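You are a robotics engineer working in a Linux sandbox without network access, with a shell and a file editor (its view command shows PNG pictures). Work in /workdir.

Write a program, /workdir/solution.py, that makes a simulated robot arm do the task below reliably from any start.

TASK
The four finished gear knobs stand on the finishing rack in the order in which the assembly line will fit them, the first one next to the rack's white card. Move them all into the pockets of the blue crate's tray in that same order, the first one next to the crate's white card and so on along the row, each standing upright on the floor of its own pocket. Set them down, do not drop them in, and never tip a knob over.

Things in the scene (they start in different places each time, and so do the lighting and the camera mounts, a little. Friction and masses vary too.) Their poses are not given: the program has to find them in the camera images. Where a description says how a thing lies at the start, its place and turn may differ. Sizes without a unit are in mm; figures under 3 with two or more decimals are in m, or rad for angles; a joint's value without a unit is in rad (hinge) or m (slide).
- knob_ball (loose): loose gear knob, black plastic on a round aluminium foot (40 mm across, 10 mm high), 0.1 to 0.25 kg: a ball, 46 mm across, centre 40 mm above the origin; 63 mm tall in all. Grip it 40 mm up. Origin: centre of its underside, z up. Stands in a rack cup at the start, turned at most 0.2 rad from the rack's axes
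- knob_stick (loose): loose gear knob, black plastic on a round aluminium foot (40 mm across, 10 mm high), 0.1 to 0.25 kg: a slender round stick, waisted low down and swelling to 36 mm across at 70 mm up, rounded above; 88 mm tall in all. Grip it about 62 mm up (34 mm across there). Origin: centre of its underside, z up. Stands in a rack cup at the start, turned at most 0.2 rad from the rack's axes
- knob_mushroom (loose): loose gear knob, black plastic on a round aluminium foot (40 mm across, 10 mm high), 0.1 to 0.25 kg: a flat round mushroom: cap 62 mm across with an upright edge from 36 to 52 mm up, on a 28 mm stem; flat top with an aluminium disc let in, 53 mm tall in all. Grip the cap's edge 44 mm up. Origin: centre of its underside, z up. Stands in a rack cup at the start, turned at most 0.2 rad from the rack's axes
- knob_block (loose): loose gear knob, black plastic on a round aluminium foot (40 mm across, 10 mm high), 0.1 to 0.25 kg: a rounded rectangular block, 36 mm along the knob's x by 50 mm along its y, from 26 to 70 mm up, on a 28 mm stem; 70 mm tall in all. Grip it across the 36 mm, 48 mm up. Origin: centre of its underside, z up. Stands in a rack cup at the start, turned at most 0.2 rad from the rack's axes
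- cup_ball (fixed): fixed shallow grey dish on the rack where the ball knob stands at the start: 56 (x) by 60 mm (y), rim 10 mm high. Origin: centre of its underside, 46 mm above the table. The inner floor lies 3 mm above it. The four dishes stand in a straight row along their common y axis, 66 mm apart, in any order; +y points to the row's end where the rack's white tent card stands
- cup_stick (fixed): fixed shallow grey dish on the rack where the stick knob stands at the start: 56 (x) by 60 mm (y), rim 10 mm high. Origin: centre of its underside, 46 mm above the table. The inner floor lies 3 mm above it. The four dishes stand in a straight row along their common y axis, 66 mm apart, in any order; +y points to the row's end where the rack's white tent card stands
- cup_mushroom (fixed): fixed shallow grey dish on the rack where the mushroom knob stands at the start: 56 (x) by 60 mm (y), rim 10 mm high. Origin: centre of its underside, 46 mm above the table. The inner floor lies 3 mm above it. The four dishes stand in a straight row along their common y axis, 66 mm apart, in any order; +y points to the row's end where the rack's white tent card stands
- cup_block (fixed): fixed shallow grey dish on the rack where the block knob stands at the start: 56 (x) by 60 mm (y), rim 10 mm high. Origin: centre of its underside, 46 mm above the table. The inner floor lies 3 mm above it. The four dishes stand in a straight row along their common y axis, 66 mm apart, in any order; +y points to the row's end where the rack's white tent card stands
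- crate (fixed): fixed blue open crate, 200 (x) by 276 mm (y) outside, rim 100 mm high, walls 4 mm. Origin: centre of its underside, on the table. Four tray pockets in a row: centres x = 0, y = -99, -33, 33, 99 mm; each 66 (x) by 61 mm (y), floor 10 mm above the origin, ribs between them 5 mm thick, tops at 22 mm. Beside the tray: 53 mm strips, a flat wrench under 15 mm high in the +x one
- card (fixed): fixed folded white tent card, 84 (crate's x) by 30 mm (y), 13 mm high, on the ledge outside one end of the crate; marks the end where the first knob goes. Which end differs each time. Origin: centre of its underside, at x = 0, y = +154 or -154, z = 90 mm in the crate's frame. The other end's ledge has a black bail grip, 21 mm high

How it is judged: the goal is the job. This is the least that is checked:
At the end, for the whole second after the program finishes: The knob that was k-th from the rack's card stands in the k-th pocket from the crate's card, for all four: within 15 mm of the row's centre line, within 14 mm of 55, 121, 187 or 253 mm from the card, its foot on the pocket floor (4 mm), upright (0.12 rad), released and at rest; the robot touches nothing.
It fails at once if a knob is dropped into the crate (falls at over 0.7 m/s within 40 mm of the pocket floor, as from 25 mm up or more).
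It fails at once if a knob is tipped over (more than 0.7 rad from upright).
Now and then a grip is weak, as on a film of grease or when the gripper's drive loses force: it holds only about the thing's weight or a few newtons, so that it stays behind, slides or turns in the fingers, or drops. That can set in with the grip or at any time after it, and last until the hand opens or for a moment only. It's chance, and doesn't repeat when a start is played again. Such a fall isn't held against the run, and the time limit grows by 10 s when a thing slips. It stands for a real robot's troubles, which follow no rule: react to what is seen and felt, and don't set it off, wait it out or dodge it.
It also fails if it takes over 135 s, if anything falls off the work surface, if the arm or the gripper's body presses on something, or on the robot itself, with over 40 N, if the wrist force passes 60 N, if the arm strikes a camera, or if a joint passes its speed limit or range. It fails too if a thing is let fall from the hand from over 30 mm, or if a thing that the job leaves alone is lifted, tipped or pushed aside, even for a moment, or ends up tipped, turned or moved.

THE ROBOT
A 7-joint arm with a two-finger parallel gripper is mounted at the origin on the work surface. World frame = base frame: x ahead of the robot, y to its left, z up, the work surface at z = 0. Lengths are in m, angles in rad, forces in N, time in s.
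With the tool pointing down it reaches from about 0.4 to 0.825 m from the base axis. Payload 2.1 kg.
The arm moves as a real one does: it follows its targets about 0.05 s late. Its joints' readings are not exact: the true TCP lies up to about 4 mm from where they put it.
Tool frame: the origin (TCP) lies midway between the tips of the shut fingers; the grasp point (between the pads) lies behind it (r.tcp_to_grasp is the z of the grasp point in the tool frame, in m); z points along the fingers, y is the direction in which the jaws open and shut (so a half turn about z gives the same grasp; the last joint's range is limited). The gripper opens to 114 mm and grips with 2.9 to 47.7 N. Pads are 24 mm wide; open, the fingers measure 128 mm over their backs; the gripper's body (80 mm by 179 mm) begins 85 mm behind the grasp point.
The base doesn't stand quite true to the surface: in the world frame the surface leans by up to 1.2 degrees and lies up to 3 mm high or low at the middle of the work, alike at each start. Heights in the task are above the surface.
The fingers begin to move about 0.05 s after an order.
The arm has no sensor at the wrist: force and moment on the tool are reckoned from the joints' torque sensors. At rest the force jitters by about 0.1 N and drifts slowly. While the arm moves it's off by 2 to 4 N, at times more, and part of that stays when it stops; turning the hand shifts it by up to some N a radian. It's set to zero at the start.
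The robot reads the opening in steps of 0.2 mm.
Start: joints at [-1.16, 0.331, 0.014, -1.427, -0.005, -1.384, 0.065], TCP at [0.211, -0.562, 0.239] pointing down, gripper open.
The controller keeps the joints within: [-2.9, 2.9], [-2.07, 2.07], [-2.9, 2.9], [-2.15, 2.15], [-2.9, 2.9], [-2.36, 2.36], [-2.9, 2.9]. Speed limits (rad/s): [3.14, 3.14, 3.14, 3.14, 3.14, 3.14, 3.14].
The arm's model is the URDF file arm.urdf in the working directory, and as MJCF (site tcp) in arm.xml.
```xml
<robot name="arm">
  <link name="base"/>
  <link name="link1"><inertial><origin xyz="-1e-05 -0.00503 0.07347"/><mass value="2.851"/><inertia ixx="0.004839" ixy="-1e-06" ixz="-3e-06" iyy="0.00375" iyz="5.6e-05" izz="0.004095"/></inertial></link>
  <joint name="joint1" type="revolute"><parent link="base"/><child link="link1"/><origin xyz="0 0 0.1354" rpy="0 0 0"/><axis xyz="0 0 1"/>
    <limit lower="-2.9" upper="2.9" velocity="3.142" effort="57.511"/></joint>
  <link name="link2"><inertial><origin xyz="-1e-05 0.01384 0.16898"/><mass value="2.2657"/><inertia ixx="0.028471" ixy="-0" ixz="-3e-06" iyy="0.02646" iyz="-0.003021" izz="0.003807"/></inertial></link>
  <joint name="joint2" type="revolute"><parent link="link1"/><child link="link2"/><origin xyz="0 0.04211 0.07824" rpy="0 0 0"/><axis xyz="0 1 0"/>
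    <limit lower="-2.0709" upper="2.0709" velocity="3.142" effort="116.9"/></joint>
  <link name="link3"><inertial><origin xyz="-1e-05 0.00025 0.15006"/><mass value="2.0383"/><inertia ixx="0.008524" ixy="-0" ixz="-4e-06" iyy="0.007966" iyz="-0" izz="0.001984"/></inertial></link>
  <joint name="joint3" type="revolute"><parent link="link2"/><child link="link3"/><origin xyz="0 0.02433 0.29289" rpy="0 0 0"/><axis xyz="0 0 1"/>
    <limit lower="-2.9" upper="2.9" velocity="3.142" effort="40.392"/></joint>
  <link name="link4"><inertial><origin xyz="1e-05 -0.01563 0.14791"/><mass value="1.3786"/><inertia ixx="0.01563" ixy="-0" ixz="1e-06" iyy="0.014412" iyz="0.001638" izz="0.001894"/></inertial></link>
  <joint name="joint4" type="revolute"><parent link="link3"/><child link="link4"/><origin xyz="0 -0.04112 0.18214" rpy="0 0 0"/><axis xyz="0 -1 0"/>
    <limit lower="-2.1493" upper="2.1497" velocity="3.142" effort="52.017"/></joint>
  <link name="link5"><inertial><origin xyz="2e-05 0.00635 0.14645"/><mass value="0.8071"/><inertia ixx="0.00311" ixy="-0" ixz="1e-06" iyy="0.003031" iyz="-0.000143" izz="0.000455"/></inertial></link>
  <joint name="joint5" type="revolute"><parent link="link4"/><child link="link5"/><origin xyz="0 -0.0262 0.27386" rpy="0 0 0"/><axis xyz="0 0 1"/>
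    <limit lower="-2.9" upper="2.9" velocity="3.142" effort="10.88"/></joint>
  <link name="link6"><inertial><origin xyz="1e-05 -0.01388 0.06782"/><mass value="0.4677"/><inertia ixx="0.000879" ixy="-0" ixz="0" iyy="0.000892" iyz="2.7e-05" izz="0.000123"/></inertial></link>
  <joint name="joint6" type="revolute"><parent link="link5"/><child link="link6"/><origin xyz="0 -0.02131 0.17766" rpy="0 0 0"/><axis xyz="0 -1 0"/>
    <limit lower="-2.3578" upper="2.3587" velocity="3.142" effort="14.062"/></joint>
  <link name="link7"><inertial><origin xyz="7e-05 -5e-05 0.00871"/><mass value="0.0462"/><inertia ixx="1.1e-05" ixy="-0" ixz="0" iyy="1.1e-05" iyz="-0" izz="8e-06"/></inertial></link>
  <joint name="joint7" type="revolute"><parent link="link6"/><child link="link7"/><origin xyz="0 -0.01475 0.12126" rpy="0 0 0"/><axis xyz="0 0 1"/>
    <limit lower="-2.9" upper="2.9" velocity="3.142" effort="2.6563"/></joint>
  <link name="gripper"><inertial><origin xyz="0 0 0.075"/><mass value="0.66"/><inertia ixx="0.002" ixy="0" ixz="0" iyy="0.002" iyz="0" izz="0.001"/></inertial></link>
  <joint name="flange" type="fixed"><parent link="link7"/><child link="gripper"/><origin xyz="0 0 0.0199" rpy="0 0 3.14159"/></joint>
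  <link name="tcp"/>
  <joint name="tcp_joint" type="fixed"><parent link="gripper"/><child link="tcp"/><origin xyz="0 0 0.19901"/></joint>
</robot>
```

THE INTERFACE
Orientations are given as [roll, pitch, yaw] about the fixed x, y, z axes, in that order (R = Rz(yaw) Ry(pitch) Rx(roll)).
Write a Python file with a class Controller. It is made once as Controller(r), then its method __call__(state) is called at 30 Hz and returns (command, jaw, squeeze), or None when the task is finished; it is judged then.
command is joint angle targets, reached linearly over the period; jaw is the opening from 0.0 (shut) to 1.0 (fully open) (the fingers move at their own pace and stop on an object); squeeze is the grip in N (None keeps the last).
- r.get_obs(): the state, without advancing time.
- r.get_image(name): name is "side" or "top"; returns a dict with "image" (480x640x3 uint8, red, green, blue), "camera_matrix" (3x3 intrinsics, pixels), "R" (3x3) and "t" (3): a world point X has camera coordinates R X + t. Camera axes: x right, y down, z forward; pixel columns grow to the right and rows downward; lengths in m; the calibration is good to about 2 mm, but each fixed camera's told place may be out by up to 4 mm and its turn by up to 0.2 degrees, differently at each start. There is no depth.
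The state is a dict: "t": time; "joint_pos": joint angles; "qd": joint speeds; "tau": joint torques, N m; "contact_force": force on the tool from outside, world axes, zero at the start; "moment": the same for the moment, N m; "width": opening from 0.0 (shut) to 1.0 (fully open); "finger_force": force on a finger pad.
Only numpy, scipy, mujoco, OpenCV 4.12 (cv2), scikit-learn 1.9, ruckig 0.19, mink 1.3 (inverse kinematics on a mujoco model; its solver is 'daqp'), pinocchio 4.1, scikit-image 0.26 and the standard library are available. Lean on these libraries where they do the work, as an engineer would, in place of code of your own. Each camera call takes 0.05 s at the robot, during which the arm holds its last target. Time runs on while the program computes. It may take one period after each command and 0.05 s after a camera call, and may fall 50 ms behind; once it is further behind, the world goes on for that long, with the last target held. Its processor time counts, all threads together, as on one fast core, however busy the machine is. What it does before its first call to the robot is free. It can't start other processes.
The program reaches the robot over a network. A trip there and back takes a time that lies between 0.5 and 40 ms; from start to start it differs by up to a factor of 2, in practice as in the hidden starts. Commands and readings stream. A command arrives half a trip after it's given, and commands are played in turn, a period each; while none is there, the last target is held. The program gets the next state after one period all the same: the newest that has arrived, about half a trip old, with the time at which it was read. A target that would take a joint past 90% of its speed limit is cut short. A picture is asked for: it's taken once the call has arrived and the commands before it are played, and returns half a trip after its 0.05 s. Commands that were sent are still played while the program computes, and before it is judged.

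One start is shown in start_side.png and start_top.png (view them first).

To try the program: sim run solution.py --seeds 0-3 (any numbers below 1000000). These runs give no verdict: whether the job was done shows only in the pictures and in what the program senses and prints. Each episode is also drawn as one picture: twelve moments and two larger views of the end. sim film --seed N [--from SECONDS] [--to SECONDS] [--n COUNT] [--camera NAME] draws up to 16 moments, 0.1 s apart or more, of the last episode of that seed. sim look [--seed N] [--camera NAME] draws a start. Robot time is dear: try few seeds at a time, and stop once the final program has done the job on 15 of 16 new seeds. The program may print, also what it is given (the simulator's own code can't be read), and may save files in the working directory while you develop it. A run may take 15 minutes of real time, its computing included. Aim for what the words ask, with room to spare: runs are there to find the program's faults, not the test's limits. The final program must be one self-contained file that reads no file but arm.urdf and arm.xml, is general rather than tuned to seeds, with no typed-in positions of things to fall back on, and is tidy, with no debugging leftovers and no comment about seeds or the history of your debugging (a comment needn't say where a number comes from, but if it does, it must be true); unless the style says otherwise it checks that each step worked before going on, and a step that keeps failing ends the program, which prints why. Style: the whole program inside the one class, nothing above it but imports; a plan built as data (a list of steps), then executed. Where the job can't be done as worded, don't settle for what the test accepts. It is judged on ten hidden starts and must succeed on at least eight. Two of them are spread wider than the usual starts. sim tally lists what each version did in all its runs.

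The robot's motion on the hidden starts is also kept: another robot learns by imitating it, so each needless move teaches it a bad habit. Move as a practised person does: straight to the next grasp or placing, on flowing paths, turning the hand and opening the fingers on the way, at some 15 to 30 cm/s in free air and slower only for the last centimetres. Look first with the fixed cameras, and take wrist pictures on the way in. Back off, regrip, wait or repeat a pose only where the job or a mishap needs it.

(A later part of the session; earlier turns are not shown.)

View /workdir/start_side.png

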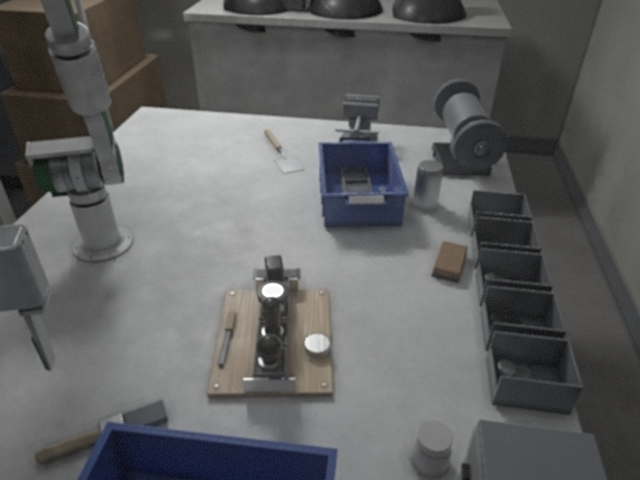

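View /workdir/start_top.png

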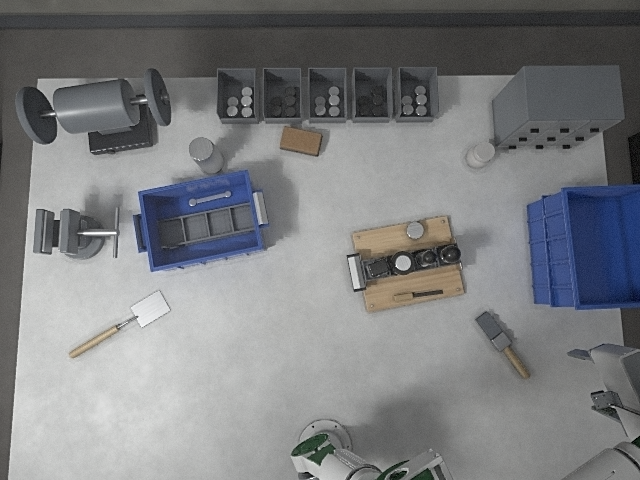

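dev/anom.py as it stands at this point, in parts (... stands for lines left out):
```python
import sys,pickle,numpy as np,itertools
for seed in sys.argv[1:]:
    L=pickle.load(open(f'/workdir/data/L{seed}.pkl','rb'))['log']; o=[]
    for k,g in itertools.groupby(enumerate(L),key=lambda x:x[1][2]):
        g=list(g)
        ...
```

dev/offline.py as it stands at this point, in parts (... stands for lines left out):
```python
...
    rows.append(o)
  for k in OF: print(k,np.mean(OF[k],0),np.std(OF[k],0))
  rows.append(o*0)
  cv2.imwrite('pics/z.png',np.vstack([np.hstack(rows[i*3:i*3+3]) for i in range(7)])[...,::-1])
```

```bash
cd /workdir; cp solution.py dev/v2.py; cat > solution.py <<'E'
import itertools
from types import SimpleNamespace

import cv2
import mink
import mujoco
import numpy as np
from scipy.ndimage import gaussian_filter1d, map_coordinates
from scipy.optimize import least_squares
from scipy.spatial.transform import Rotation


class Controller:
    """Moves the four gear knobs from the rack into the crate's tray, keeping their order.

    The fixed cameras survey the scene, a list of steps is built from what they show, and the steps
    are executed in turn. Each step is a generator of robot commands and checks its own result.

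    All geometry is in the surface frame: the base frame, leant to lie on the work surface.
    A flat pose is (x, y, yaw). A hand pose is (x, y, z, yaw) of the grasp point, fingers down,
    with yaw the direction in which the jaws open.
    """

    class Failure(Exception):
        """Something that ends the job."""

    class Mishap(Exception):
        """A step went wrong. Holds the knob, what happened to it, and the steps that put it right."""

    CYCLE = ("reach", "grip", "carry", "set_down", "release")
    REGRIP = ("put_back", "release")
    FIND = ("search", "probe", "release")
    MAX_MISHAPS = 5
    DT = 1 / 30

    # Calibration of the cell: the surface's lean (a rotation vector) and height at the middle of
    # the work, and the joint readings at the start less the stated start angles.
    SURFACE_LEAN = (0.0058, -0.0200, 0.0)
    SURFACE_POINT = (0.55, 0.0, 0.002)
    JOINT_OFFSET = np.array([0.0019, -0.0004, 0.0036, -0.0045, 0.0053, 0.0037, 0.0025])

    # Knobs: grip height, width there, overall height, half length along the row.
    SHAPES = {
        "ball": (0.040, 0.046, 0.063, 0.023),
        "stick": (0.062, 0.035, 0.088, 0.020),
        "mushroom": (0.044, 0.062, 0.053, 0.031),
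        "block": (0.048, 0.036, 0.070, 0.025),
    }
    ROW = (0.099, 0.033, -0.033, -0.099)  # centres of the cups and of the pockets, from the card on
    CUP_FLOOR = 0.049
    POCKET_FLOOR = 0.010
    END_WALL = 0.134
    CRATE_TOP = 0.111
    # The crate's lip and the rack's wooden board: half sizes, heights of the lower and upper face.
    LIP = (0.106, 0.144, 0.095, 0.100)
    BOARD = (0.110, 0.1345, 0.0, 0.010)

    STROKE = 0.114
    JAW_MARGIN = 0.026  # how much wider than a knob the jaws open
    GRIP = 20.0
    FIRM_GRIP = 28.0
    TOUCH = 3.5  # rise in upward force that counts as touching down
    BUMP = 12.0  # jump in force that counts as running into something

    SPEED = 0.28
    APPROACH = 0.12
    CREEP = 0.02
    ACCEL = 0.9
    HOVER = 0.035  # height above the floor from which a knob is lowered by feel
    CLEARANCE = 0.012
    INNER_REACH = 0.38  # paths keep this far from the base axis
    SIDE_REACH = 0.35  # the hand stands aside no further than this to the left or right

    def __init__(self, r):
        self.r = r
        self.tip = -r.tcp_to_grasp
        self.surface_R = Rotation.from_rotvec(self.SURFACE_LEAN).as_matrix()
        self.surface_t = self.SURFACE_POINT - self.surface_R @ [*self.SURFACE_POINT[:2], 0]
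        self.camera_errors = {"top": np.zeros(6), "side": np.zeros(6)}

        model = mujoco.MjModel.from_xml_path("arm.xml")
        model.jnt_range[:] *= 0.985
        self.arm = mink.Configuration(model)
        self.sensed_arm = mink.Configuration(model)
        self.limits = [mink.ConfigurationLimit(model)]
        self.tcp_task = mink.FrameTask("tcp", "site", 1.0, 0.3, lm_damping=1e-3)
        self.elbow_task = mink.PostureTask(model, [0, 0, 0.005, 0, 0.005, 0, 0])
        self.elbow_task.set_target(np.zeros(7))

        self.state, self.lifts = None, []
        self.hand, self.stride = None, np.zeros(4)
        self.jaw, self.squeeze = self.STROKE, self.GRIP
        self.first_view = self.crate = self.rack = self.knobs = None
        self.job = self.run()

    def __call__(self, state):
        self.state = state
        self.lifts = [*self.lifts[-11:], state["contact_force"][2]]
        try:
            return next(self.job, None)
        except self.Failure as why:
            print(f"Stopped: {why}")
            return None

    # ------------------------------------------------------------------ the plan

    def make_plan(self):
        """The steps still to do, as (step, knob) pairs."""
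        moves = [(step, knob) for knob in self.knobs if not knob.placed for step in self.CYCLE]
        return [*moves, ("withdraw", None)]

    def run(self):
        """Executes the plan. After a mishap, does its remedy and plans the rest afresh."""
        self.arm.update(self.state["joint_pos"] - self.JOINT_OFFSET)
        self.hand = self.felt_pose()
        self.survey()
        plan = self.make_plan()
        while plan:
            step, knob = plan.pop(0)
            try:
                yield from getattr(self, step)(knob)
            except self.Mishap as mishap:
                knob, what, remedy = mishap.args
                print(f"{self.state['t']:.1f} s: the {knob.kind} knob {what}")
                yield from self.brake()
                knob.placed = False
                knob.mishaps += 1
                if knob.mishaps > self.MAX_MISHAPS:
                    raise self.Failure(f"too many mishaps with the {knob.kind} knob") from None
                plan = [(name, knob) for name in remedy]
            if not plan and step != "withdraw":
                plan = self.make_plan()
        print("All four knobs are set down in their pockets.")

    # ------------------------------------------------------------------ the steps

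    def reach(self, knob):
        """Brings the open jaws round a knob."""
        goal = self.hand_at(knob.foot, knob.grip_z, knob.yaw)
        yield from self.travel(knob, goal, knob.width + self.JAW_MARGIN)

    def grip(self, knob):
        """Shuts the jaws, looks at doubtful placings meanwhile, and checks the grip by width and force."""
        self.jaw, self.squeeze = 0.0, self.GRIP
        yield self.command(self.hand)
        self.check_placings()
        for _ in range(30):
            before = self.opening()
            yield self.command(self.hand)
            if self.state["finger_force"] > 1 and abs(self.opening() - before) < 0.0005:
                break
        knob.held_width, knob.held_force, knob.slipped = self.opening(), self.state["finger_force"], False
        if abs(knob.held_width - knob.width) > 0.006:
            raise self.Mishap(knob, "is not between the fingers", ("release", *self.FIND))
        if knob.held_force < 0.85 * self.GRIP:
            raise self.Mishap(knob, "is gripped weakly", ("release",))

    def carry(self, knob):
        """Takes a knob to just above its pocket. A grip that gives before it is under way is taken afresh."""
        goal = self.hand_at(knob.pocket, knob.grip_z + self.HOVER, self.crate[2])
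        for pose in self.timed(self.arch(goal, knob.grip_z, knob), end_speed=self.APPROACH):
            yield self.command(pose)
            self.check_held(knob)
            if self.grip_gives(knob) and not knob.slipped:
                knob.slipped = True
                if np.linalg.norm(pose[:2] - knob.foot[:2]) < 0.03:
                    raise self.Mishap(knob, "is slipping", self.REGRIP)
                print(f"{self.state['t']:.1f} s: the {knob.kind} knob is slipping; gripping harder")
                self.squeeze = self.FIRM_GRIP
            if abs(self.push()) > self.BUMP:
                knob.slipped = True
                knob.pocket[:2] += 0.03 * (self.crate[:2] - knob.pocket[:2])
                raise self.Mishap(knob, "bumped into something", self.REGRIP)

    def set_down(self, knob):
        """Lowers a knob into its pocket. It is in doubt unless it touches at floor level, still firmly held."""
        error = yield from self.lower(knob.pocket[2] + knob.grip_z, knob)
        knob.foot, knob.yaw, knob.placed = knob.pocket.copy(), self.hand[3], True
        knob.in_doubt = error is None or abs(error) > 0.004 or self.grip_gives(knob)

    def release(self, knob):
        """Opens the jaws: until they are free of a placed knob, or far enough to go round it again."""
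        self.jaw, self.squeeze = knob.width + self.JAW_MARGIN, self.GRIP
        for _ in range(60):
            yield self.command(self.hand)
            if self.opening() > knob.width + (0.004 if knob.placed else 0.8 * self.JAW_MARGIN):
                return
        raise self.Failure("the jaws do not open")

    def withdraw(self, _):
        """Takes the hand out of the crate, and out of the camera's way if a placing is in doubt."""
        yield from self.stand_clear([knob.foot for knob in self.knobs if knob.in_doubt])
        self.check_placings()

    def put_back(self, knob):
        """Returns a held knob to where it was picked up."""
        goal = self.hand_at(knob.foot, knob.grip_z + self.HOVER, knob.yaw)
        if self.hand[2] > goal[2]:
            for pose in self.timed(self.arch(goal, knob.grip_z, knob), end_speed=self.APPROACH):
                yield self.command(pose)
                self.check_held(knob)
        yield from self.lower(knob.foot[2] + knob.grip_z, knob)

    def search(self, knob):
        """Uncovers the place where a knob went missing and looks for it there."""
        near = np.array([*(self.hand if knob.fell else knob.foot)[:2], 0])
        yield from self.stand_clear(near + self.grid([-0.05, 0.05], [-0.12, 0, 0.12], 0))
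        self.locate(knob, near)

    def probe(self, knob):
        """Touches the top of a knob just located, to be sure that it stands and to learn on what level."""
        level = knob.foot[2] + knob.height + self.tip
        yield from self.travel(knob, np.r_[self.hand_at(knob.foot, 0, knob.yaw)[:2], level + 0.02,
                                           self.hand_at(knob.foot, 0, knob.yaw)[3]], 0.0)
        error = yield from self.lower(level)
        for pose in self.timed(np.array([self.hand, self.hand + [0, 0, 0.008, 0]])):
            yield self.command(pose)
        if error is None:
            knob.ruled_out.append(knob.foot)
            raise self.Mishap(knob, "does not stand where it seemed to", self.FIND)
        knob.foot[2] += error
        knob.placed = np.linalg.norm(knob.foot[:2] - knob.pocket[:2]) < 0.009 and abs(error) < 0.003
        knob.fell = knob.in_doubt = False

    # ------------------------------------------------------------------ feeling

    def opening(self):
        return self.state["width"] * self.STROKE

    def push(self):
        """How much the upward force on the hand has just risen."""
        return self.lifts[-1] - np.median(self.lifts[:-2] or self.lifts)

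    def grip_gives(self, knob):
        return self.state["finger_force"] < knob.held_force - 1.2 or abs(self.opening() - knob.held_width) > 0.0025

    def check_held(self, knob):
        """Raises a mishap if the knob has left the fingers."""
        if self.opening() > knob.width - 0.007:
            return
        self.jaw = knob.width + self.JAW_MARGIN
        away = self.felt_pose()[:3] - knob.foot
        if np.linalg.norm(away[:2]) < 0.01 and away[2] < knob.height + 0.025:
            raise self.Mishap(knob, "stayed behind", ("release",))
        knob.fell = True
        for other in self.knobs:
            other.in_doubt |= other.placed and np.linalg.norm(other.foot[:2] - self.hand[:2]) < 0.1
        raise self.Mishap(knob, "fell out of the fingers", self.FIND)

    def lower(self, level, held=None):
        """Descends ever more slowly until a touch is felt. Returns how far above `level` that was, or None."""
        limit = self.APPROACH if held and not held.slipped else 2 * self.CREEP
        while self.hand[2] > level - 0.007:
            height, speed = self.hand[2] - level, -self.stride[2] / self.DT
            wanted = min(limit, np.interp(height, [0.002, 0.015, self.HOVER], [self.CREEP, 0.06, self.APPROACH]))
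            speed = np.clip(wanted, speed - self.ACCEL * self.DT, speed + self.ACCEL * self.DT)
            yield self.command(self.hand - [0, 0, speed * self.DT, 0])
            if held:
                self.check_held(held)
            if self.push() > (self.TOUCH if height < 0.004 else 1.5 * self.TOUCH):
                touched = self.felt_pose()[2]
                self.hand[2] = max(self.hand[2], touched - 0.001)
                return touched - level
        return None

    def felt_pose(self):
        """The hand pose that the joint readings give."""
        self.sensed_arm.update(self.state["joint_pos"] - self.JOINT_OFFSET)
        tcp = self.sensed_arm.get_transform_frame_to_world("tcp", "site")
        axes = self.surface_R.T @ tcp.rotation().as_matrix()
        point = self.surface_R.T @ (tcp.translation() - self.surface_t) - axes[:, 2] * self.tip
        return np.array([*point, np.arctan2(axes[1, 1], axes[0, 1])])

    # ------------------------------------------------------------------ moving

    def command(self, pose):
        """The robot command that brings the hand to a pose."""
        self.stride, self.hand = pose - self.hand, np.array(pose)
        c, s = np.cos(pose[3]), np.sin(pose[3])
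        axes = self.surface_R @ np.array([[-s, c, 0], [c, s, 0], [0, 0, -1]])
        tcp = self.surface_R @ pose[:3] + self.surface_t + axes[:, 2] * self.tip
        self.tcp_task.set_target(mink.SE3.from_rotation_and_translation(mink.SO3.from_matrix(axes), tcp))
        for _ in range(3):
            change = mink.solve_ik(self.arm, [self.tcp_task, self.elbow_task], 1.0, "daqp", 1e-6, limits=self.limits)
            self.arm.integrate_inplace(change, 1.0)
        if np.linalg.norm(self.tcp_task.compute_error(self.arm)[:3]) > 0.015:
            raise self.Failure(f"the arm cannot reach {pose[:3].round(3)}")
        return self.arm.q + self.JOINT_OFFSET, float(self.jaw) / self.STROKE, self.squeeze

    def hand_at(self, foot, height, yaw):
        """The hand pose at a height over a spot, with the least turn to `yaw` that the last joint allows."""
        turn = (yaw - self.hand[3] + np.pi / 2) % np.pi - np.pi / 2
        last_joint = self.arm.q[6] + self.swing_to(foot) - turn
        if abs(last_joint) > 2.9:
            turn += np.copysign(np.pi, last_joint)
        return np.array([foot[0], foot[1], foot[2] + height, self.hand[3] + turn])

    def swing_to(self, spot):
        return np.arctan2(spot[1], spot[0]) - np.arctan2(self.hand[1], self.hand[0])

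    def travel(self, knob, goal, jaw):
        """Takes the empty hand to a pose at a knob, setting the jaws on the way across."""
        start, jaws = self.hand, [self.jaw, jaw]
        span = np.linalg.norm(goal[:2] - start[:2]) + 1e-6
        for pose in self.timed(self.arch(goal, self.tip), slow=0.012):
            self.jaw = np.interp(1 - np.linalg.norm(goal[:2] - pose[:2]) / span, [0.2, 0.8], jaws)
            yield self.command(pose)
            if self.push() > self.BUMP:
                raise self.Mishap(knob, "could not be reached for something in the way", self.FIND)

    def stand_clear(self, spots):
        """Lifts the hand and swings it aside no further than the top camera needs to see some spots."""
        height = max(self.hand[2], self.CRATE_TOP + self.CLEARANCE + self.tip + 0.02)
        goals = [np.r_[self.place((0, 0, swing), self.hand[:3])[:2], height, self.hand[3]]
                 for swing in sorted(np.linspace(-1.2, 1.2, 49), key=abs)]
        goals = [goal for goal in goals if abs(goal[1]) < max(self.SIDE_REACH, abs(self.hand[1]) + 0.001)]
        goal = min(goals, key=lambda goal: self.hidden(goal, spots).sum())
        for pose in self.timed(self.arch(goal, self.tip)):
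            yield self.command(pose)

    def brake(self):
        """Brings the hand to rest; if it has run into something, eases off instead."""
        if abs(self.push()) > self.BUMP:
            self.hand[:3], self.stride = self.felt_pose()[:3], np.zeros(4)
        stride = self.stride
        periods = int(np.linalg.norm(stride[:3]) / (2.5 * self.ACCEL * self.DT ** 2))
        for share in np.linspace(1, 0, periods + 2)[1:]:
            yield self.command(self.hand + share * stride)
        self.lifts = self.lifts[-1:]

    def arch(self, goal, hang, held=None):
        """A path of hand poses that rises, arches over to the goal and comes straight down.

        Whatever hangs up to `hang` below the grasp point clears the crate and the knobs on the way.
        """
        start = self.hand
        span = np.linalg.norm(goal[:2] - start[:2])
        if span < 0.006:
            return np.array([start, goal])
        u = np.linspace(0, 1, 200)
        across = u ** 3 * (10 - 15 * u + 6 * u * u)
        over = start + across[:, None] * (goal - start)
        radius = np.linalg.norm(over[:, :2], axis=1)
        over[:, :2] *= (1 + max(0, self.INNER_REACH - radius.min()) * np.sin(np.pi * across) / radius)[:, None]

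        tops = [knob.foot[2] + knob.height for knob in self.knobs
                if knob is not held and np.linalg.norm(over[:, :2] - knob.foot[:2], axis=1).min() < 0.06]
        safe = max([self.CRATE_TOP, *tops]) + self.CLEARANCE + hang
        apex = safe + min(0.05, 0.3 * span)
        heights = np.maximum([safe, apex, apex, safe], [start[2], start[2], goal[2], goal[2]])
        over[:, 2] = heights @ [(1 - u) ** 3, 3 * u * (1 - u) ** 2, 3 * u * u * (1 - u), u ** 3]
        return np.vstack([start, over, goal])

    def timed(self, path, slow=0.0, end_speed=0.0):
        """One hand pose per period along a path, slowing for its bends and for its last `slow` metres."""
        length = np.r_[0, np.cumsum(np.linalg.norm(np.diff(path, axis=0) * [1, 1, 1, 0.15], axis=1))]
        if length[-1] < 0.001:
            return path[-1:]
        s, ds = np.linspace(0, length[-1], max(8, int(length[-1] / 0.002)), retstep=True)
        path = np.column_stack([np.interp(s, length, column) for column in path.T])
        bend = np.linalg.norm(np.gradient(np.gradient(path[:, :3], ds, axis=0), ds, axis=0), axis=1)
        speed = np.minimum(self.SPEED, np.sqrt(self.ACCEL / (gaussian_filter1d(bend, 3) + 1e-6)))
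        speed = np.where(s > s[-1] - slow, np.minimum(speed, 0.08), speed)
        speed[0], speed[-1] = 0.0, end_speed
        speed = np.sqrt(np.min(speed ** 2 + 2 * self.ACCEL * np.abs(s[:, None] - s), axis=1))
        t = np.r_[0, np.cumsum(2 * ds / (speed[1:] + speed[:-1]))]
        ticks = np.arange(-1, t[-1] / self.DT + 5) * self.DT
        done = np.interp(ticks, np.r_[t, t[-1] + 1], np.r_[s, s[-1] + end_speed])
        done = gaussian_filter1d(done, 1.2, mode="nearest")
        done = done[done < s[-1]] if end_speed else np.r_[done[done < s[-1] - 0.0003], s[-1]]
        return np.column_stack([np.interp(done, s, column) for column in path.T])

    # ------------------------------------------------------------------ geometry

    @staticmethod
    def place(pose, points):
        """Points given in a thing's own frame, with the thing at a flat pose."""
        c, s = np.cos(pose[2]), np.sin(pose[2])
        return np.asarray(points) @ np.array([[c, s, 0], [-s, c, 0], [0, 0, 1]]) + [pose[0], pose[1], 0]

    def local(self, pose, points):
        """Points in the own frame of a thing at a flat pose."""
        return self.place((0, 0, -pose[2]), points - np.array([pose[0], pose[1], 0]))

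    @staticmethod
    def grid(xs, ys, z):
        return np.stack(np.meshgrid(xs, ys, [z], indexing="ij"), axis=-1).reshape(-1, 3)

    def relief(self, points, ignored):
        """The height of the crate, the rack and all knobs but one, under some points."""
        heights = np.zeros(len(points))
        for pose, half_x, half_y, z in ((self.rack, *self.BOARD[:2], self.BOARD[3]),
                                        (self.rack, 0.030, 0.165, self.CUP_FLOOR),
                                        (self.crate, 0.050, 0.172, self.CRATE_TOP),
                                        (self.crate, *self.LIP[:2], self.LIP[3]),
                                        (self.crate, 0.096, self.END_WALL, 0.004),
                                        (self.crate, 0.038, self.END_WALL, self.POCKET_FLOOR)):
            heights[np.all(np.abs(self.local(pose, points)[:, :2]) < [half_x, half_y], axis=1)] = z
        for knob in self.knobs:
            if knob is not ignored:
                under = np.linalg.norm(points[:, :2] - knob.foot[:2], axis=1) < knob.half_length + 0.005
                heights[under] = knob.foot[2] + knob.height
        return heights

    def free_yaw(self, knob):
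        """The jaw direction that best keeps the hand off the things round a knob, across the rack if it can."""
        reach = knob.width / 2 + np.linspace(0.004, self.JAW_MARGIN / 2 + 0.012, 5)
        hand = np.vstack([self.grid(np.r_[-reach, reach], [-0.016, 0, 0.016], knob.grip_z - self.tip),
                          self.grid(np.linspace(-0.09, 0.09, 10), np.linspace(-0.04, 0.04, 5), knob.grip_z + 0.085)])

        def overlap(yaw):
            points = self.place((0, 0, yaw), hand) + knob.foot
            return np.maximum(0, self.relief(points, knob) - points[:, 2]).sum()

        return min(self.rack[2] + np.array(sorted(np.radians(np.arange(-90, 90, 10)), key=abs)), key=overlap)

    def hidden(self, pose, spots):
        """For each spot, whether the arm, with the hand at a pose, hides a knob there from the top camera."""
        elbow = self.place((0, 0, self.swing_to(pose)), self.arm.data.body("link4").xpos)
        wrist = pose[:3] + [0, 0, 0.33]
        body = self.place(pose[[0, 1, 3]], self.grid([-0.06, 0, 0.06], [0], pose[2] + 0.12))
        arm = np.vstack([np.linspace(elbow, wrist, 12), np.linspace(wrist, pose[:3], 8), body])
        rays = np.reshape(spots, (-1, 3)) + [0, 0, 0.05] - self.first_view.eye
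        rays /= np.linalg.norm(rays, axis=1, keepdims=True)
        return np.linalg.norm(np.cross(rays[:, None], arm - self.first_view.eye), axis=2).min(axis=1) < 0.085

    # ------------------------------------------------------------------ cameras

    def look(self, name, frames=1):
        """A camera's picture (log brightness, red less blue, and that per brightness) and its pose."""
        shots = [self.r.get_image(name) for _ in range(frames)]
        image = np.mean([shot["image"] for shot in shots], axis=0, dtype=np.float32)
        grey, warm = image.mean(axis=2) + 10, image[..., 0] - image[..., 2]
        R, t = shots[0]["R"], shots[0]["t"]
        view = SimpleNamespace(K=shots[0]["camera_matrix"], R=R @ self.surface_R, t=R @ self.surface_t + t,
                               light=cv2.GaussianBlur(np.log(grey), (0, 0), 0.5), warm=warm,
                               tint=cv2.GaussianBlur(warm / grey, (0, 0), 1))
        return self.corrected(view, self.camera_errors[name])

    @staticmethod
    def corrected(view, error):
        """The view with its camera shifted and turned a little."""
        turn = Rotation.from_rotvec(error[3:]).as_matrix()
        R, t = turn @ view.R, turn @ view.t + error[:3]
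        return SimpleNamespace(**{**vars(view), "R": R, "t": t, "eye": -R.T @ t})

    @staticmethod
    def project(view, points):
        rays = (points @ view.R.T + view.t) @ view.K.T
        return rays[..., :2] / rays[..., 2:]

    @staticmethod
    def sample(image, pixels):
        return map_coordinates(image, [pixels[..., 1], pixels[..., 0]], order=1, mode="nearest")

    # ------------------------------------------------------------------ the crate and the rack

    def survey(self):
        """Finds the crate, the rack, their cards and the knobs, and gives each knob its pocket."""
        top, side = self.look("top", 2), self.look("side")
        crate = self.find_slab(top, "crate", self.LIP, -0.5)
        rack = self.find_slab(top, "rack", self.BOARD, 0.2)
        crate, rack, errors = self.fit_outlines([top, side], crate, rack)
        self.camera_errors = dict(zip(("top", "side"), errors))
        self.first_view = top = self.corrected(top, errors[0])
        self.crate = self.face_card(top, "crate", crate, 0.156, 0.098)
        self.rack = self.face_card(top, "rack", rack, 0.150, 0.060)
        self.knobs = self.identify_knobs(top)
        for knob, y in zip(self.knobs, self.spaced_row()):
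            knob.pocket = self.place(self.crate, [0, y, self.POCKET_FLOOR])
        print("Order from the card:", ", ".join(knob.kind for knob in self.knobs))

    def find_slab(self, view, name, slab, tint):
        """Rough flat pose of a blue (tint < 0) or wooden rectangle with a grey band down its middle."""
        cell, half = 0.005, 42
        xs, ys = np.arange(0.05, 1.1, cell), np.arange(-0.75, 0.75, cell)
        colour = self.sample(view.tint - np.median(view.tint), self.project(view, self.grid(xs, ys, slab[3])))
        mask = np.clip(colour / tint, 0, 1).reshape(len(xs), len(ys)).astype(np.float32)
        window = np.arange(-half, half + 1) * cell
        cells = self.grid(window, window, 0).reshape(len(window), len(window), 3)
        matches = []
        for yaw in np.radians(np.arange(-90, 90, 4)):
            x, y, _ = np.abs(self.local((0, 0, yaw), cells)).transpose(2, 0, 1)
            inside = (x < slab[0]) & (y < slab[1]) & (x > 0.033)
            around = (x < slab[0] + 0.025) & (y < slab[1] + 0.025) & ~inside
            template = np.float32(inside / inside.sum() - around / around.sum())
            _, score, _, (j, i) = cv2.minMaxLoc(cv2.matchTemplate(mask, template, cv2.TM_CCORR))
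            matches.append((score, xs[i + half], ys[j + half], yaw))
        score, *pose = max(matches)
        if score < 0.3:
            raise self.Failure(f"the {name} is not to be seen")
        return np.array(pose)

    def outline(self, view, pose, slab):
        """Points on a slab's outline as a camera sees it, in the slab's frame, and their outward normals."""
        eye = self.local(pose, view.eye)
        points, normals = [], []
        for axis, side in itertools.product((0, 1), (-1, 1)):
            faces_camera = side * eye[axis] > slab[axis]
            # From low down, the near end and the edge of a raised lip do not show cleanly against the table.
            if faces_camera and eye[2] < 3 * abs(eye[axis]) and (axis == 1 or slab[2] > 0):
                continue
            for along in np.linspace(-0.9, 0.9, 19) * slab[1 - axis]:
                if axis == 0 or abs(along) > 0.06:
                    xy = (side * slab[0], along) if axis == 0 else (along, side * slab[1])
                    points.append([*xy, slab[2] if faces_camera else slab[3]])
                    normals.append(side * np.eye(3)[axis])
        return np.array(points), np.array(normals)

    def find_edges(self, view, image, pose, slab, reach):
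        """Outline points, the pixels near them where the image falls off most, and the normals there."""
        points, normals = self.outline(view, pose, slab)
        pixels = self.project(view, self.place(pose, points))
        along = self.project(view, self.place(pose, points + 0.01 * np.cross([0, 0, 1], normals))) - pixels
        along /= np.linalg.norm(along, axis=1, keepdims=True)
        out = along[:, ::-1] * [-1, 1]
        steps = np.arange(-reach, reach + 0.01, 0.125)
        rays = pixels[:, None] + steps[:, None] * out[:, None]
        profile = np.mean([self.sample(image, rays + k * along[:, None]) for k in (-1, 0, 1)], axis=0)
        fall = -gaussian_filter1d(profile, 6, axis=1, order=1)
        best = fall.argmax(axis=1)
        found = (best > 0) & (best < len(steps) - 1) & (fall.max(axis=1) > 0.3)
        return points[found], rays[np.arange(len(best)), best][found], out[found]

    def fit_outlines(self, views, crate, rack):
        """Fits the crate's and the rack's poses, and both cameras' small errors, to the outlines."""
        spread = np.tile([0.002] * 3 + [0.0015] * 3, 2)

        def unpack(x):
            return x[:6].reshape(2, 3), [self.corrected(v, error) for v, error in zip(views, x[6:].reshape(2, 6))]

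        def misfit(x):
            poses, cameras = unpack(x)
            gaps = [np.sum((self.project(cameras[c], self.place(poses[p], points)) - pixels) * out, axis=1)
                    for c, p, points, pixels, out in edges]
            return np.r_[0.5 * np.concatenate(gaps), 0.3 * x[6:] / spread]

        x = np.r_[crate, rack, np.zeros(12)]
        for reach in (6, 3):
            poses, cameras = unpack(x)
            edges = [(c, p, *self.find_edges(camera, sign * camera.warm, poses[p], slab, reach))
                     for c, camera in enumerate(cameras)
                     for p, (slab, sign) in enumerate(((self.LIP, -1), (self.BOARD, 1)))]
            x = least_squares(misfit, x, x_scale=0.002, loss="soft_l1", f_scale=0.3, max_nfev=10).x
        if min(len(edge[2]) for edge in edges[:2]) < 20 or np.median(np.abs(misfit(x))) > 0.4:
            raise self.Failure("the outlines of the crate and the rack do not fit the pictures")
        return x[:3], x[3:6], x[6:].reshape(2, 6)

    def face_card(self, view, name, pose, y, z):
        """The pose turned so that +y points to the card: a light, colourless bar between two dark ends."""
        poses = [pose, pose + [0, 0, np.pi]]
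        bar = self.grid(np.linspace(-0.056, 0.056, 57), y + np.linspace(-0.004, 0.004, 3), z)
        scores = []
        for candidate in poses:
            pixels = self.project(view, self.place(candidate, bar)).reshape(-1, 3, 2)
            light = self.sample(view.light, pixels).mean(axis=1)
            contrast = np.percentile(light[11:-11], 20) - max(light[:9].min(), light[-9:].min())
            scores.append(contrast - np.abs(self.sample(view.tint, pixels[11:-11])).mean())
        if max(scores) < 0.1 or abs(scores[0] - scores[1]) < 0.15:
            raise self.Failure(f"cannot tell at which end of the {name} the card stands")
        return poses[int(np.argmax(scores))]

    def spaced_row(self):
        """Places along the tray, shifted from the pockets' centres to give a wide knob room on both sides."""
        halves = np.array([0, *(knob.half_length for knob in self.knobs), 0])

        def crowding(shifts):
            gaps = -np.diff([self.END_WALL, *(self.ROW + shifts), -self.END_WALL]) - halves[1:] - halves[:-1]
            return np.r_[np.maximum(0, 0.012 - gaps), 0.7 * shifts]

        return self.ROW + least_squares(crowding, np.zeros(4), x_scale=0.001, gtol=1e-12).x

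    # ------------------------------------------------------------------ the knobs

    def match_knob(self, view, kind, foot, yaw, search):
        """The best fit of an upright knob to the top view near a place: (score up to about 1, foot, yaw)."""
        shifts = np.linspace(-search, search, 11)
        feet = foot + self.grid(shifts, shifts, 0)

        def shade(points, turn=0.0):
            return self.sample(view.light, self.project(view, feet[:, None] + self.place((0, 0, turn), points)))

        if kind == "block":
            # The top face is evenly lit, and the shade steps at each of its four sides.
            def sides(x, y, turn):
                along = np.linspace(-1, 1, 10)
                lines = [self.grid([k * x], 0.018 * along, 0.07) for k in (-1, 1)]
                lines += [self.grid(0.011 * along, [k * y], 0.07) for k in (-1, 1)]
                return shade(np.vstack(lines), turn).reshape(-1, 4, 10)

            face = shade(self.grid(np.linspace(-0.011, 0.011, 5), np.linspace(-0.017, 0.017, 7), 0.07), yaw)
            evenness = 1 - np.tanh(np.abs(face - np.median(face, axis=1, keepdims=True)) / 0.08).mean(axis=1)
            turns = yaw + np.linspace(-0.24, 0.24, 13)
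            steps = np.array([sides(0.017, 0.024, turn) - sides(0.014, 0.021, turn) for turn in turns])
            scores = evenness * (np.abs(np.tanh(steps / 0.08).mean(axis=3)) @ [0.36, 0.36, 0.24, 0.24])
            turn, best = np.unravel_index(scores.argmax(), scores.shape)
            return scores.max(), feet[best], turns[turn]

        # A round knob shows rings: their height, their contrast, and the radii of (lighter, darker) pairs.
        z, contrast, pairs = {"ball": (0.040, 0.1, [(0.010, 0.017), (0.0235, 0.018)]),
                              "stick": (0.074, 0.1, [(0.006, 0.012), (0.0175, 0.0125)]),
                              "mushroom": (0.053, 0.6, [(0.017, 0.023)])}[kind]
        angles = np.linspace(0, 2 * np.pi, 32, endpoint=False)
        ring = np.column_stack([np.cos(angles), np.sin(angles), np.zeros(32)])
        scores = np.mean([np.tanh((shade(ring * a + [0, 0, z]) - shade(ring * b + [0, 0, z])) / contrast)
                          for a, b in pairs], axis=(0, 2))
        return scores.max(), feet[scores.argmax()], yaw

    def identify_knobs(self, view):
        """The knobs on the rack, from the card on."""
        cups = self.place(self.rack, self.grid([0], self.ROW, self.CUP_FLOOR))
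        matches = [{kind: self.match_knob(view, kind, cup, self.rack[2], 0.0035) for kind in self.SHAPES}
                   for cup in cups]
        order = max(itertools.permutations(self.SHAPES),
                    key=lambda kinds: sum(match[kind][0] for match, kind in zip(matches, kinds)))
        knobs = []
        for kind, match, cup in zip(order, matches, cups):
            score, foot, yaw = match[kind]
            if score < 0.25:
                raise self.Failure(f"the {kind} knob is not to be seen on the rack")
            grip_z, width, height, half_length = self.SHAPES[kind]
            knobs.append(SimpleNamespace(kind=kind, grip_z=grip_z, width=width, height=height, half_length=half_length,
                                         foot=0.7 * foot + 0.3 * cup, yaw=yaw, placed=False, in_doubt=False,
                                         fell=False, mishaps=0, ruled_out=[]))
        return knobs

    def check_placings(self):
        """Settles by the top camera whether the knobs in doubt stand in their pockets."""
        doubtful = [knob for knob in self.knobs
                    if knob.placed and knob.in_doubt and not self.hidden(self.hand, knob.foot).any()]
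        view = self.look("top") if doubtful else None
        for knob in doubtful:
            if self.match_knob(view, knob.kind, knob.foot, knob.yaw, 0.007)[0] < 0.55:
                self.jaw = self.STROKE if self.jaw == 0 else self.jaw
                raise self.Mishap(knob, "is not seen standing in its pocket", self.FIND)
            knob.in_doubt = False

    def locate(self, knob, near):
        """Finds a missing knob: where it was last known or, after a fall, wherever the picture has changed."""
        view = self.look("top", 2)
        spots = [knob.foot]
        if knob.fell:
            change = np.abs(view.light - self.first_view.light) + np.abs(view.tint - self.first_view.tint)
            feet = near + self.grid(np.arange(-0.25, 0.25, 0.005), np.arange(-0.3, 0.3, 0.005), 0)
            feet[:, 2] = self.relief(feet, knob)
            feet = feet[(feet[:, 2] <= self.CUP_FLOOR) & ~self.hidden(self.hand, feet)]
            change = self.sample(cv2.GaussianBlur(change, (0, 0), 4), self.project(view, feet + [0, 0, knob.grip_z]))
            for _ in range(10):
                spots.append(feet[change.argmax()])
                change[np.linalg.norm(feet - spots[-1], axis=1) < 0.025] = 0
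            spots += list(self.place(self.crate, self.grid([0], self.ROW, self.POCKET_FLOOR)))
        taken = [other.foot for other in self.knobs if other is not knob] + knob.ruled_out
        spots = [spot for spot in spots if np.linalg.norm((taken - spot)[:, :2], axis=1).min() > 0.035]
        yaws = knob.yaw + np.arange(7 if knob.fell and knob.kind == "block" else 1) * np.pi / 7
        matches = [self.match_knob(view, knob.kind, spot, yaw, 0.012) for spot in spots for yaw in yaws]
        score, foot, yaw = max(matches, key=lambda match: match[0], default=(0, None, None))
        if score > 0.5:
            _, knob.foot, yaw = self.match_knob(view, knob.kind, foot, yaw, 0.003)
            knob.yaw = yaw if knob.kind == "block" else self.free_yaw(knob)
        elif knob.fell or not matches:
            raise self.Failure(f"the {knob.kind} knob is not seen standing anywhere; it may have tipped over")
E
python3 - <<'E'
s=open('/workdir/solution.py').read()
s=s.replace('''        level = knob.foot[2] + knob.height + self.tip
        yield from self.travel(knob, np.r_[self.hand_at(knob.foot, 0, knob.yaw)[:2], level + 0.02,
                                           self.hand_at(knob.foot, 0, knob.yaw)[3]], 0.0)
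        error = yield from self.lower(level)
''','''        yield from self.travel(knob, self.hand_at(knob.foot, knob.height + self.tip + 0.02, knob.yaw), 0.0)
        error = yield from self.lower(knob.foot[2] + knob.height + self.tip)
''')
s=s.replace('''        self.jaw, self.squeeze = 0.0, self.GRIP
        yield self.command(self.hand)
        self.check_placings()
''','''        self.check_placings()
        self.jaw = 0.0
''').replace('''"""Shuts the jaws, looks at doubtful placings meanwhile, and checks the grip by width and force."""''','''"""Looks at any doubtful placing while the arm is still, then grips and checks width and force."""''')
s=s.replace("                self.jaw = self.STROKE if self.jaw == 0 else self.jaw\n","")
open('/workdir/solution.py','w').write(s)
E
cat > dev/wrap.txt <<'E'

import pickle as _pk, time as _tm
_Base=Controller
class _R:
    def __init__(s,r,o): s.r=r; s.o=o; s.tcp_to_grasp=r.tcp_to_grasp
    def get_obs(s): return s.r.get_obs()
    def get_image(s,n):
        im=s.r.get_image(n); s.o.shots.append((len(s.o.log),n,im)); return im
def _tag(name):
    f=getattr(_Base,name)
    def g(s,k):
        s.step=(name,k and k.kind); s.cur=k; s.t0=len(s.log)
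        if name=='grip' and any(x.placed for x in s.knobs) and PICS: s.r.get_image('top')
        yield from f(s,k)
        if name=='set_down' and (k.in_doubt or k.slipped): print('  down',k.kind,round((s.felt_pose()[2]-k.grip_z-.01)*1e3,1),'doubt',k.in_doubt)
        if name in('search','probe'): print('  ',name,k.kind,k.foot.round(3),round(k.yaw,2),k.placed)
    setattr(_Base,name,g)
for _n in 'reach grip carry set_down release withdraw put_back search probe'.split(): _tag(_n)
class Controller(_Base):
    def __init__(s,r):
        s.log=[]; s.shots=[]; s.step=('start',None); s.cur=None; s.t0=0; super().__init__(_R(r,s))
    def __call__(s,st):
        if 'spoof' in globals(): st=spoof(s,dict(st))
        try: out=super().__call__(st)
        except Exception:
            import traceback; print(traceback.format_exc()); out=None
        if out and 'tamper' in globals(): out=tamper(s,out)
        s.log.append((st,out,s.step,None if s.hand is None else s.hand.copy()))
        if out is None:
            s.r.get_image('side'); s.r.get_image('top')
            n='data/log_%d.pkl'%_tm.time_ns(); print(n); s.views=[s.first_view]
            _pk.dump(dict(log=s.log,shots=s.shots,**{k:getattr(s,k,None) for k in('crate','rack','knobs','views','camera_errors')}),open(n,'wb'))
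        return out
E
cat > dev/offline.py <<'E'
import sys,time,os; sys.path.insert(0,'/workdir')
from zoom import *
from labels import LAB
from solution import Controller
np.set_printoptions(linewidth=200,suppress=True,precision=3)
class R:
    tcp_to_grasp=-.0115
    def __init__(s,d): s.d=d; s.i=0
    def get_image(s,n): s.i+=1; return s.d[n][s.i%len(s.d[n])]
def quiet(f):
    sys.stdout=open(os.devnull,'w')
    try: f()
    finally: sys.stdout=sys.__stdout__
if __name__=='__main__':
  rng=np.random.default_rng(0); base={}
  for name,fn in dict(plain=lambda a:a,dark=lambda a:a*.5+rng.normal(0,2.3,a.shape),bright=lambda a:a*1.5,warm=lambda a:a*[1.1,1,.88],cool=lambda a:a*[.9,1,1.1],haze=lambda a:a*.7+40+rng.normal(0,2,a.shape)).items():
    bad=[];dev=0
    for s in range(20):
      d=load(s)
      for n in('top','side'):
        for x in d[n]: x['image']=np.clip(fn(x['image'].astype(float)),0,255).astype(np.uint8)
      c=Controller(R(d))
      try: quiet(c.survey)
      except Exception as e: bad.append((s,str(e))); continue
      lab=''.join(dict(ball='b',stick='s',mushroom='m',block='k')[k.kind] for k in c.knobs)
      P=np.array([[k.foot,k.pocket] for k in c.knobs]); base.setdefault(s,P); dev=max(dev,abs(P-base[s]).max())
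      if lab!=LAB[s]: bad.append((s,lab))
    print(name,bad,round(dev*1e3,1))
E
cat > dev/loc.py <<'E'
from offline import *
rows=[]
for seed in(20,21,22,23):
    L=pickle.load(open(f'data/L{seed}.pkl','rb')); S=L['shots']
    r=R(dict(top=[S[0][2],S[1][2]],side=[S[2][2]])); c=Controller(r); quiet(c.survey)
    pics=[(i,[S[j-2][2],S[j-1][2]]) for j,(i,n,im) in enumerate(S) if n=='side' and i>0 and S[j-2][0]==i and S[j-2][1]=='top']
    for k,k0,(i,ims) in zip(c.knobs,L['knobs'],pics):
        r.d['top']=ims; st=L['log'][i-1][0]; c.state=st; c.arm.update(st['joint_pos']); c.hand=c.felt_pose(); k.fell=True; t=time.time()
        best=[0]; m=c.match_knob
        def mk(*a): o=m(*a); best.append(o[0]); return o
        c.match_knob=mk
        try: c.locate(k,np.r_[k0.lost_at[:2],0]); ok=True
        except c.Failure: ok=False; k.foot=np.array([0,0,0.])
        c.match_knob=m
        print(seed,k.kind,ok,round(max(best),2),k.foot,round(k.yaw,2),round(time.time()-t,2))
        v=c.first_view; mid=c.project(v,np.r_[k0.lost_at[:2],.05]); o=cv2.resize(cv2.getRectSubPix(ims[0]['image'],(160,140),tuple(mid)),None,fx=3,fy=3,interpolation=cv2.INTER_CUBIC); o=(255*np.clip(o/220,0,1)**.7).astype(np.uint8)
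        if ok:
            a,b=[tuple(((c.project(v,c.place([*k.foot[:2],k.yaw],[x,0,k.foot[2]+k.height-.01]))-mid)*3+[240,210]).astype(int)) for x in(-.04,.04)]; cv2.line(o,a,b,(255,0,0),1)
        cv2.putText(o,k.kind,(5,20),0,.7,(255,0,0),2); rows.append(o)
cv2.imwrite('pics/z.png',np.vstack([np.hstack(rows[i*4:i*4+4]) for i in range(4)])[...,::-1])
E
OMP_NUM_THREADS=1 python3 dev/offline.py; python3 dev/loc.py
```

View /workdir/pics/z.png

```text
plain [] 0.0
dark [] 6.1
bright [] 7.5
warm [] 7.4
cool [] 29.8
haze [] 4.8
20 mushroom True 0.96 [0.44  0.122 0.01 ] -1.21 0.06
20 stick True 0.97 [0.507 0.22  0.049] 0.01 0.08
20 block True 0.61 [ 0.472 -0.157  0.01 ] 1.76 1.36
20 ball True 0.89 [ 0.498 -0.216  0.01 ] 0.01 0.06
21 block True 0.75 [0.778 0.23  0.   ] 0.07 2.12
21 mushroom False 0.24 [0. 0. 0.] -0.17 0.06
21 ball True 0.51 [0.55  0.393 0.01 ] -0.17 0.09
21 stick True 0.54 [0.51  0.084 0.   ] -0.17 0.09
22 block True 0.53 [ 0.465 -0.175  0.01 ] 0.06 2.33
22 stick True 0.65 [ 0.395 -0.206  0.004] -1.16 0.08
22 mushroom False 0.29 [0. 0. 0.] 0.06 0.06
22 ball True 0.95 [ 0.531 -0.246  0.004] -1.16 0.08
23 block True 0.72 [ 0.668 -0.154  0.   ] 1.81 2.41
23 mushroom False 0.27 [0. 0. 0.] -0.16 0.06
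23 stick True 0.69 [ 0.417 -0.053  0.   ] -0.16 0.09
23 ball True 1.0 [ 0.518 -0.247  0.01 ] -1.73 0.09
```

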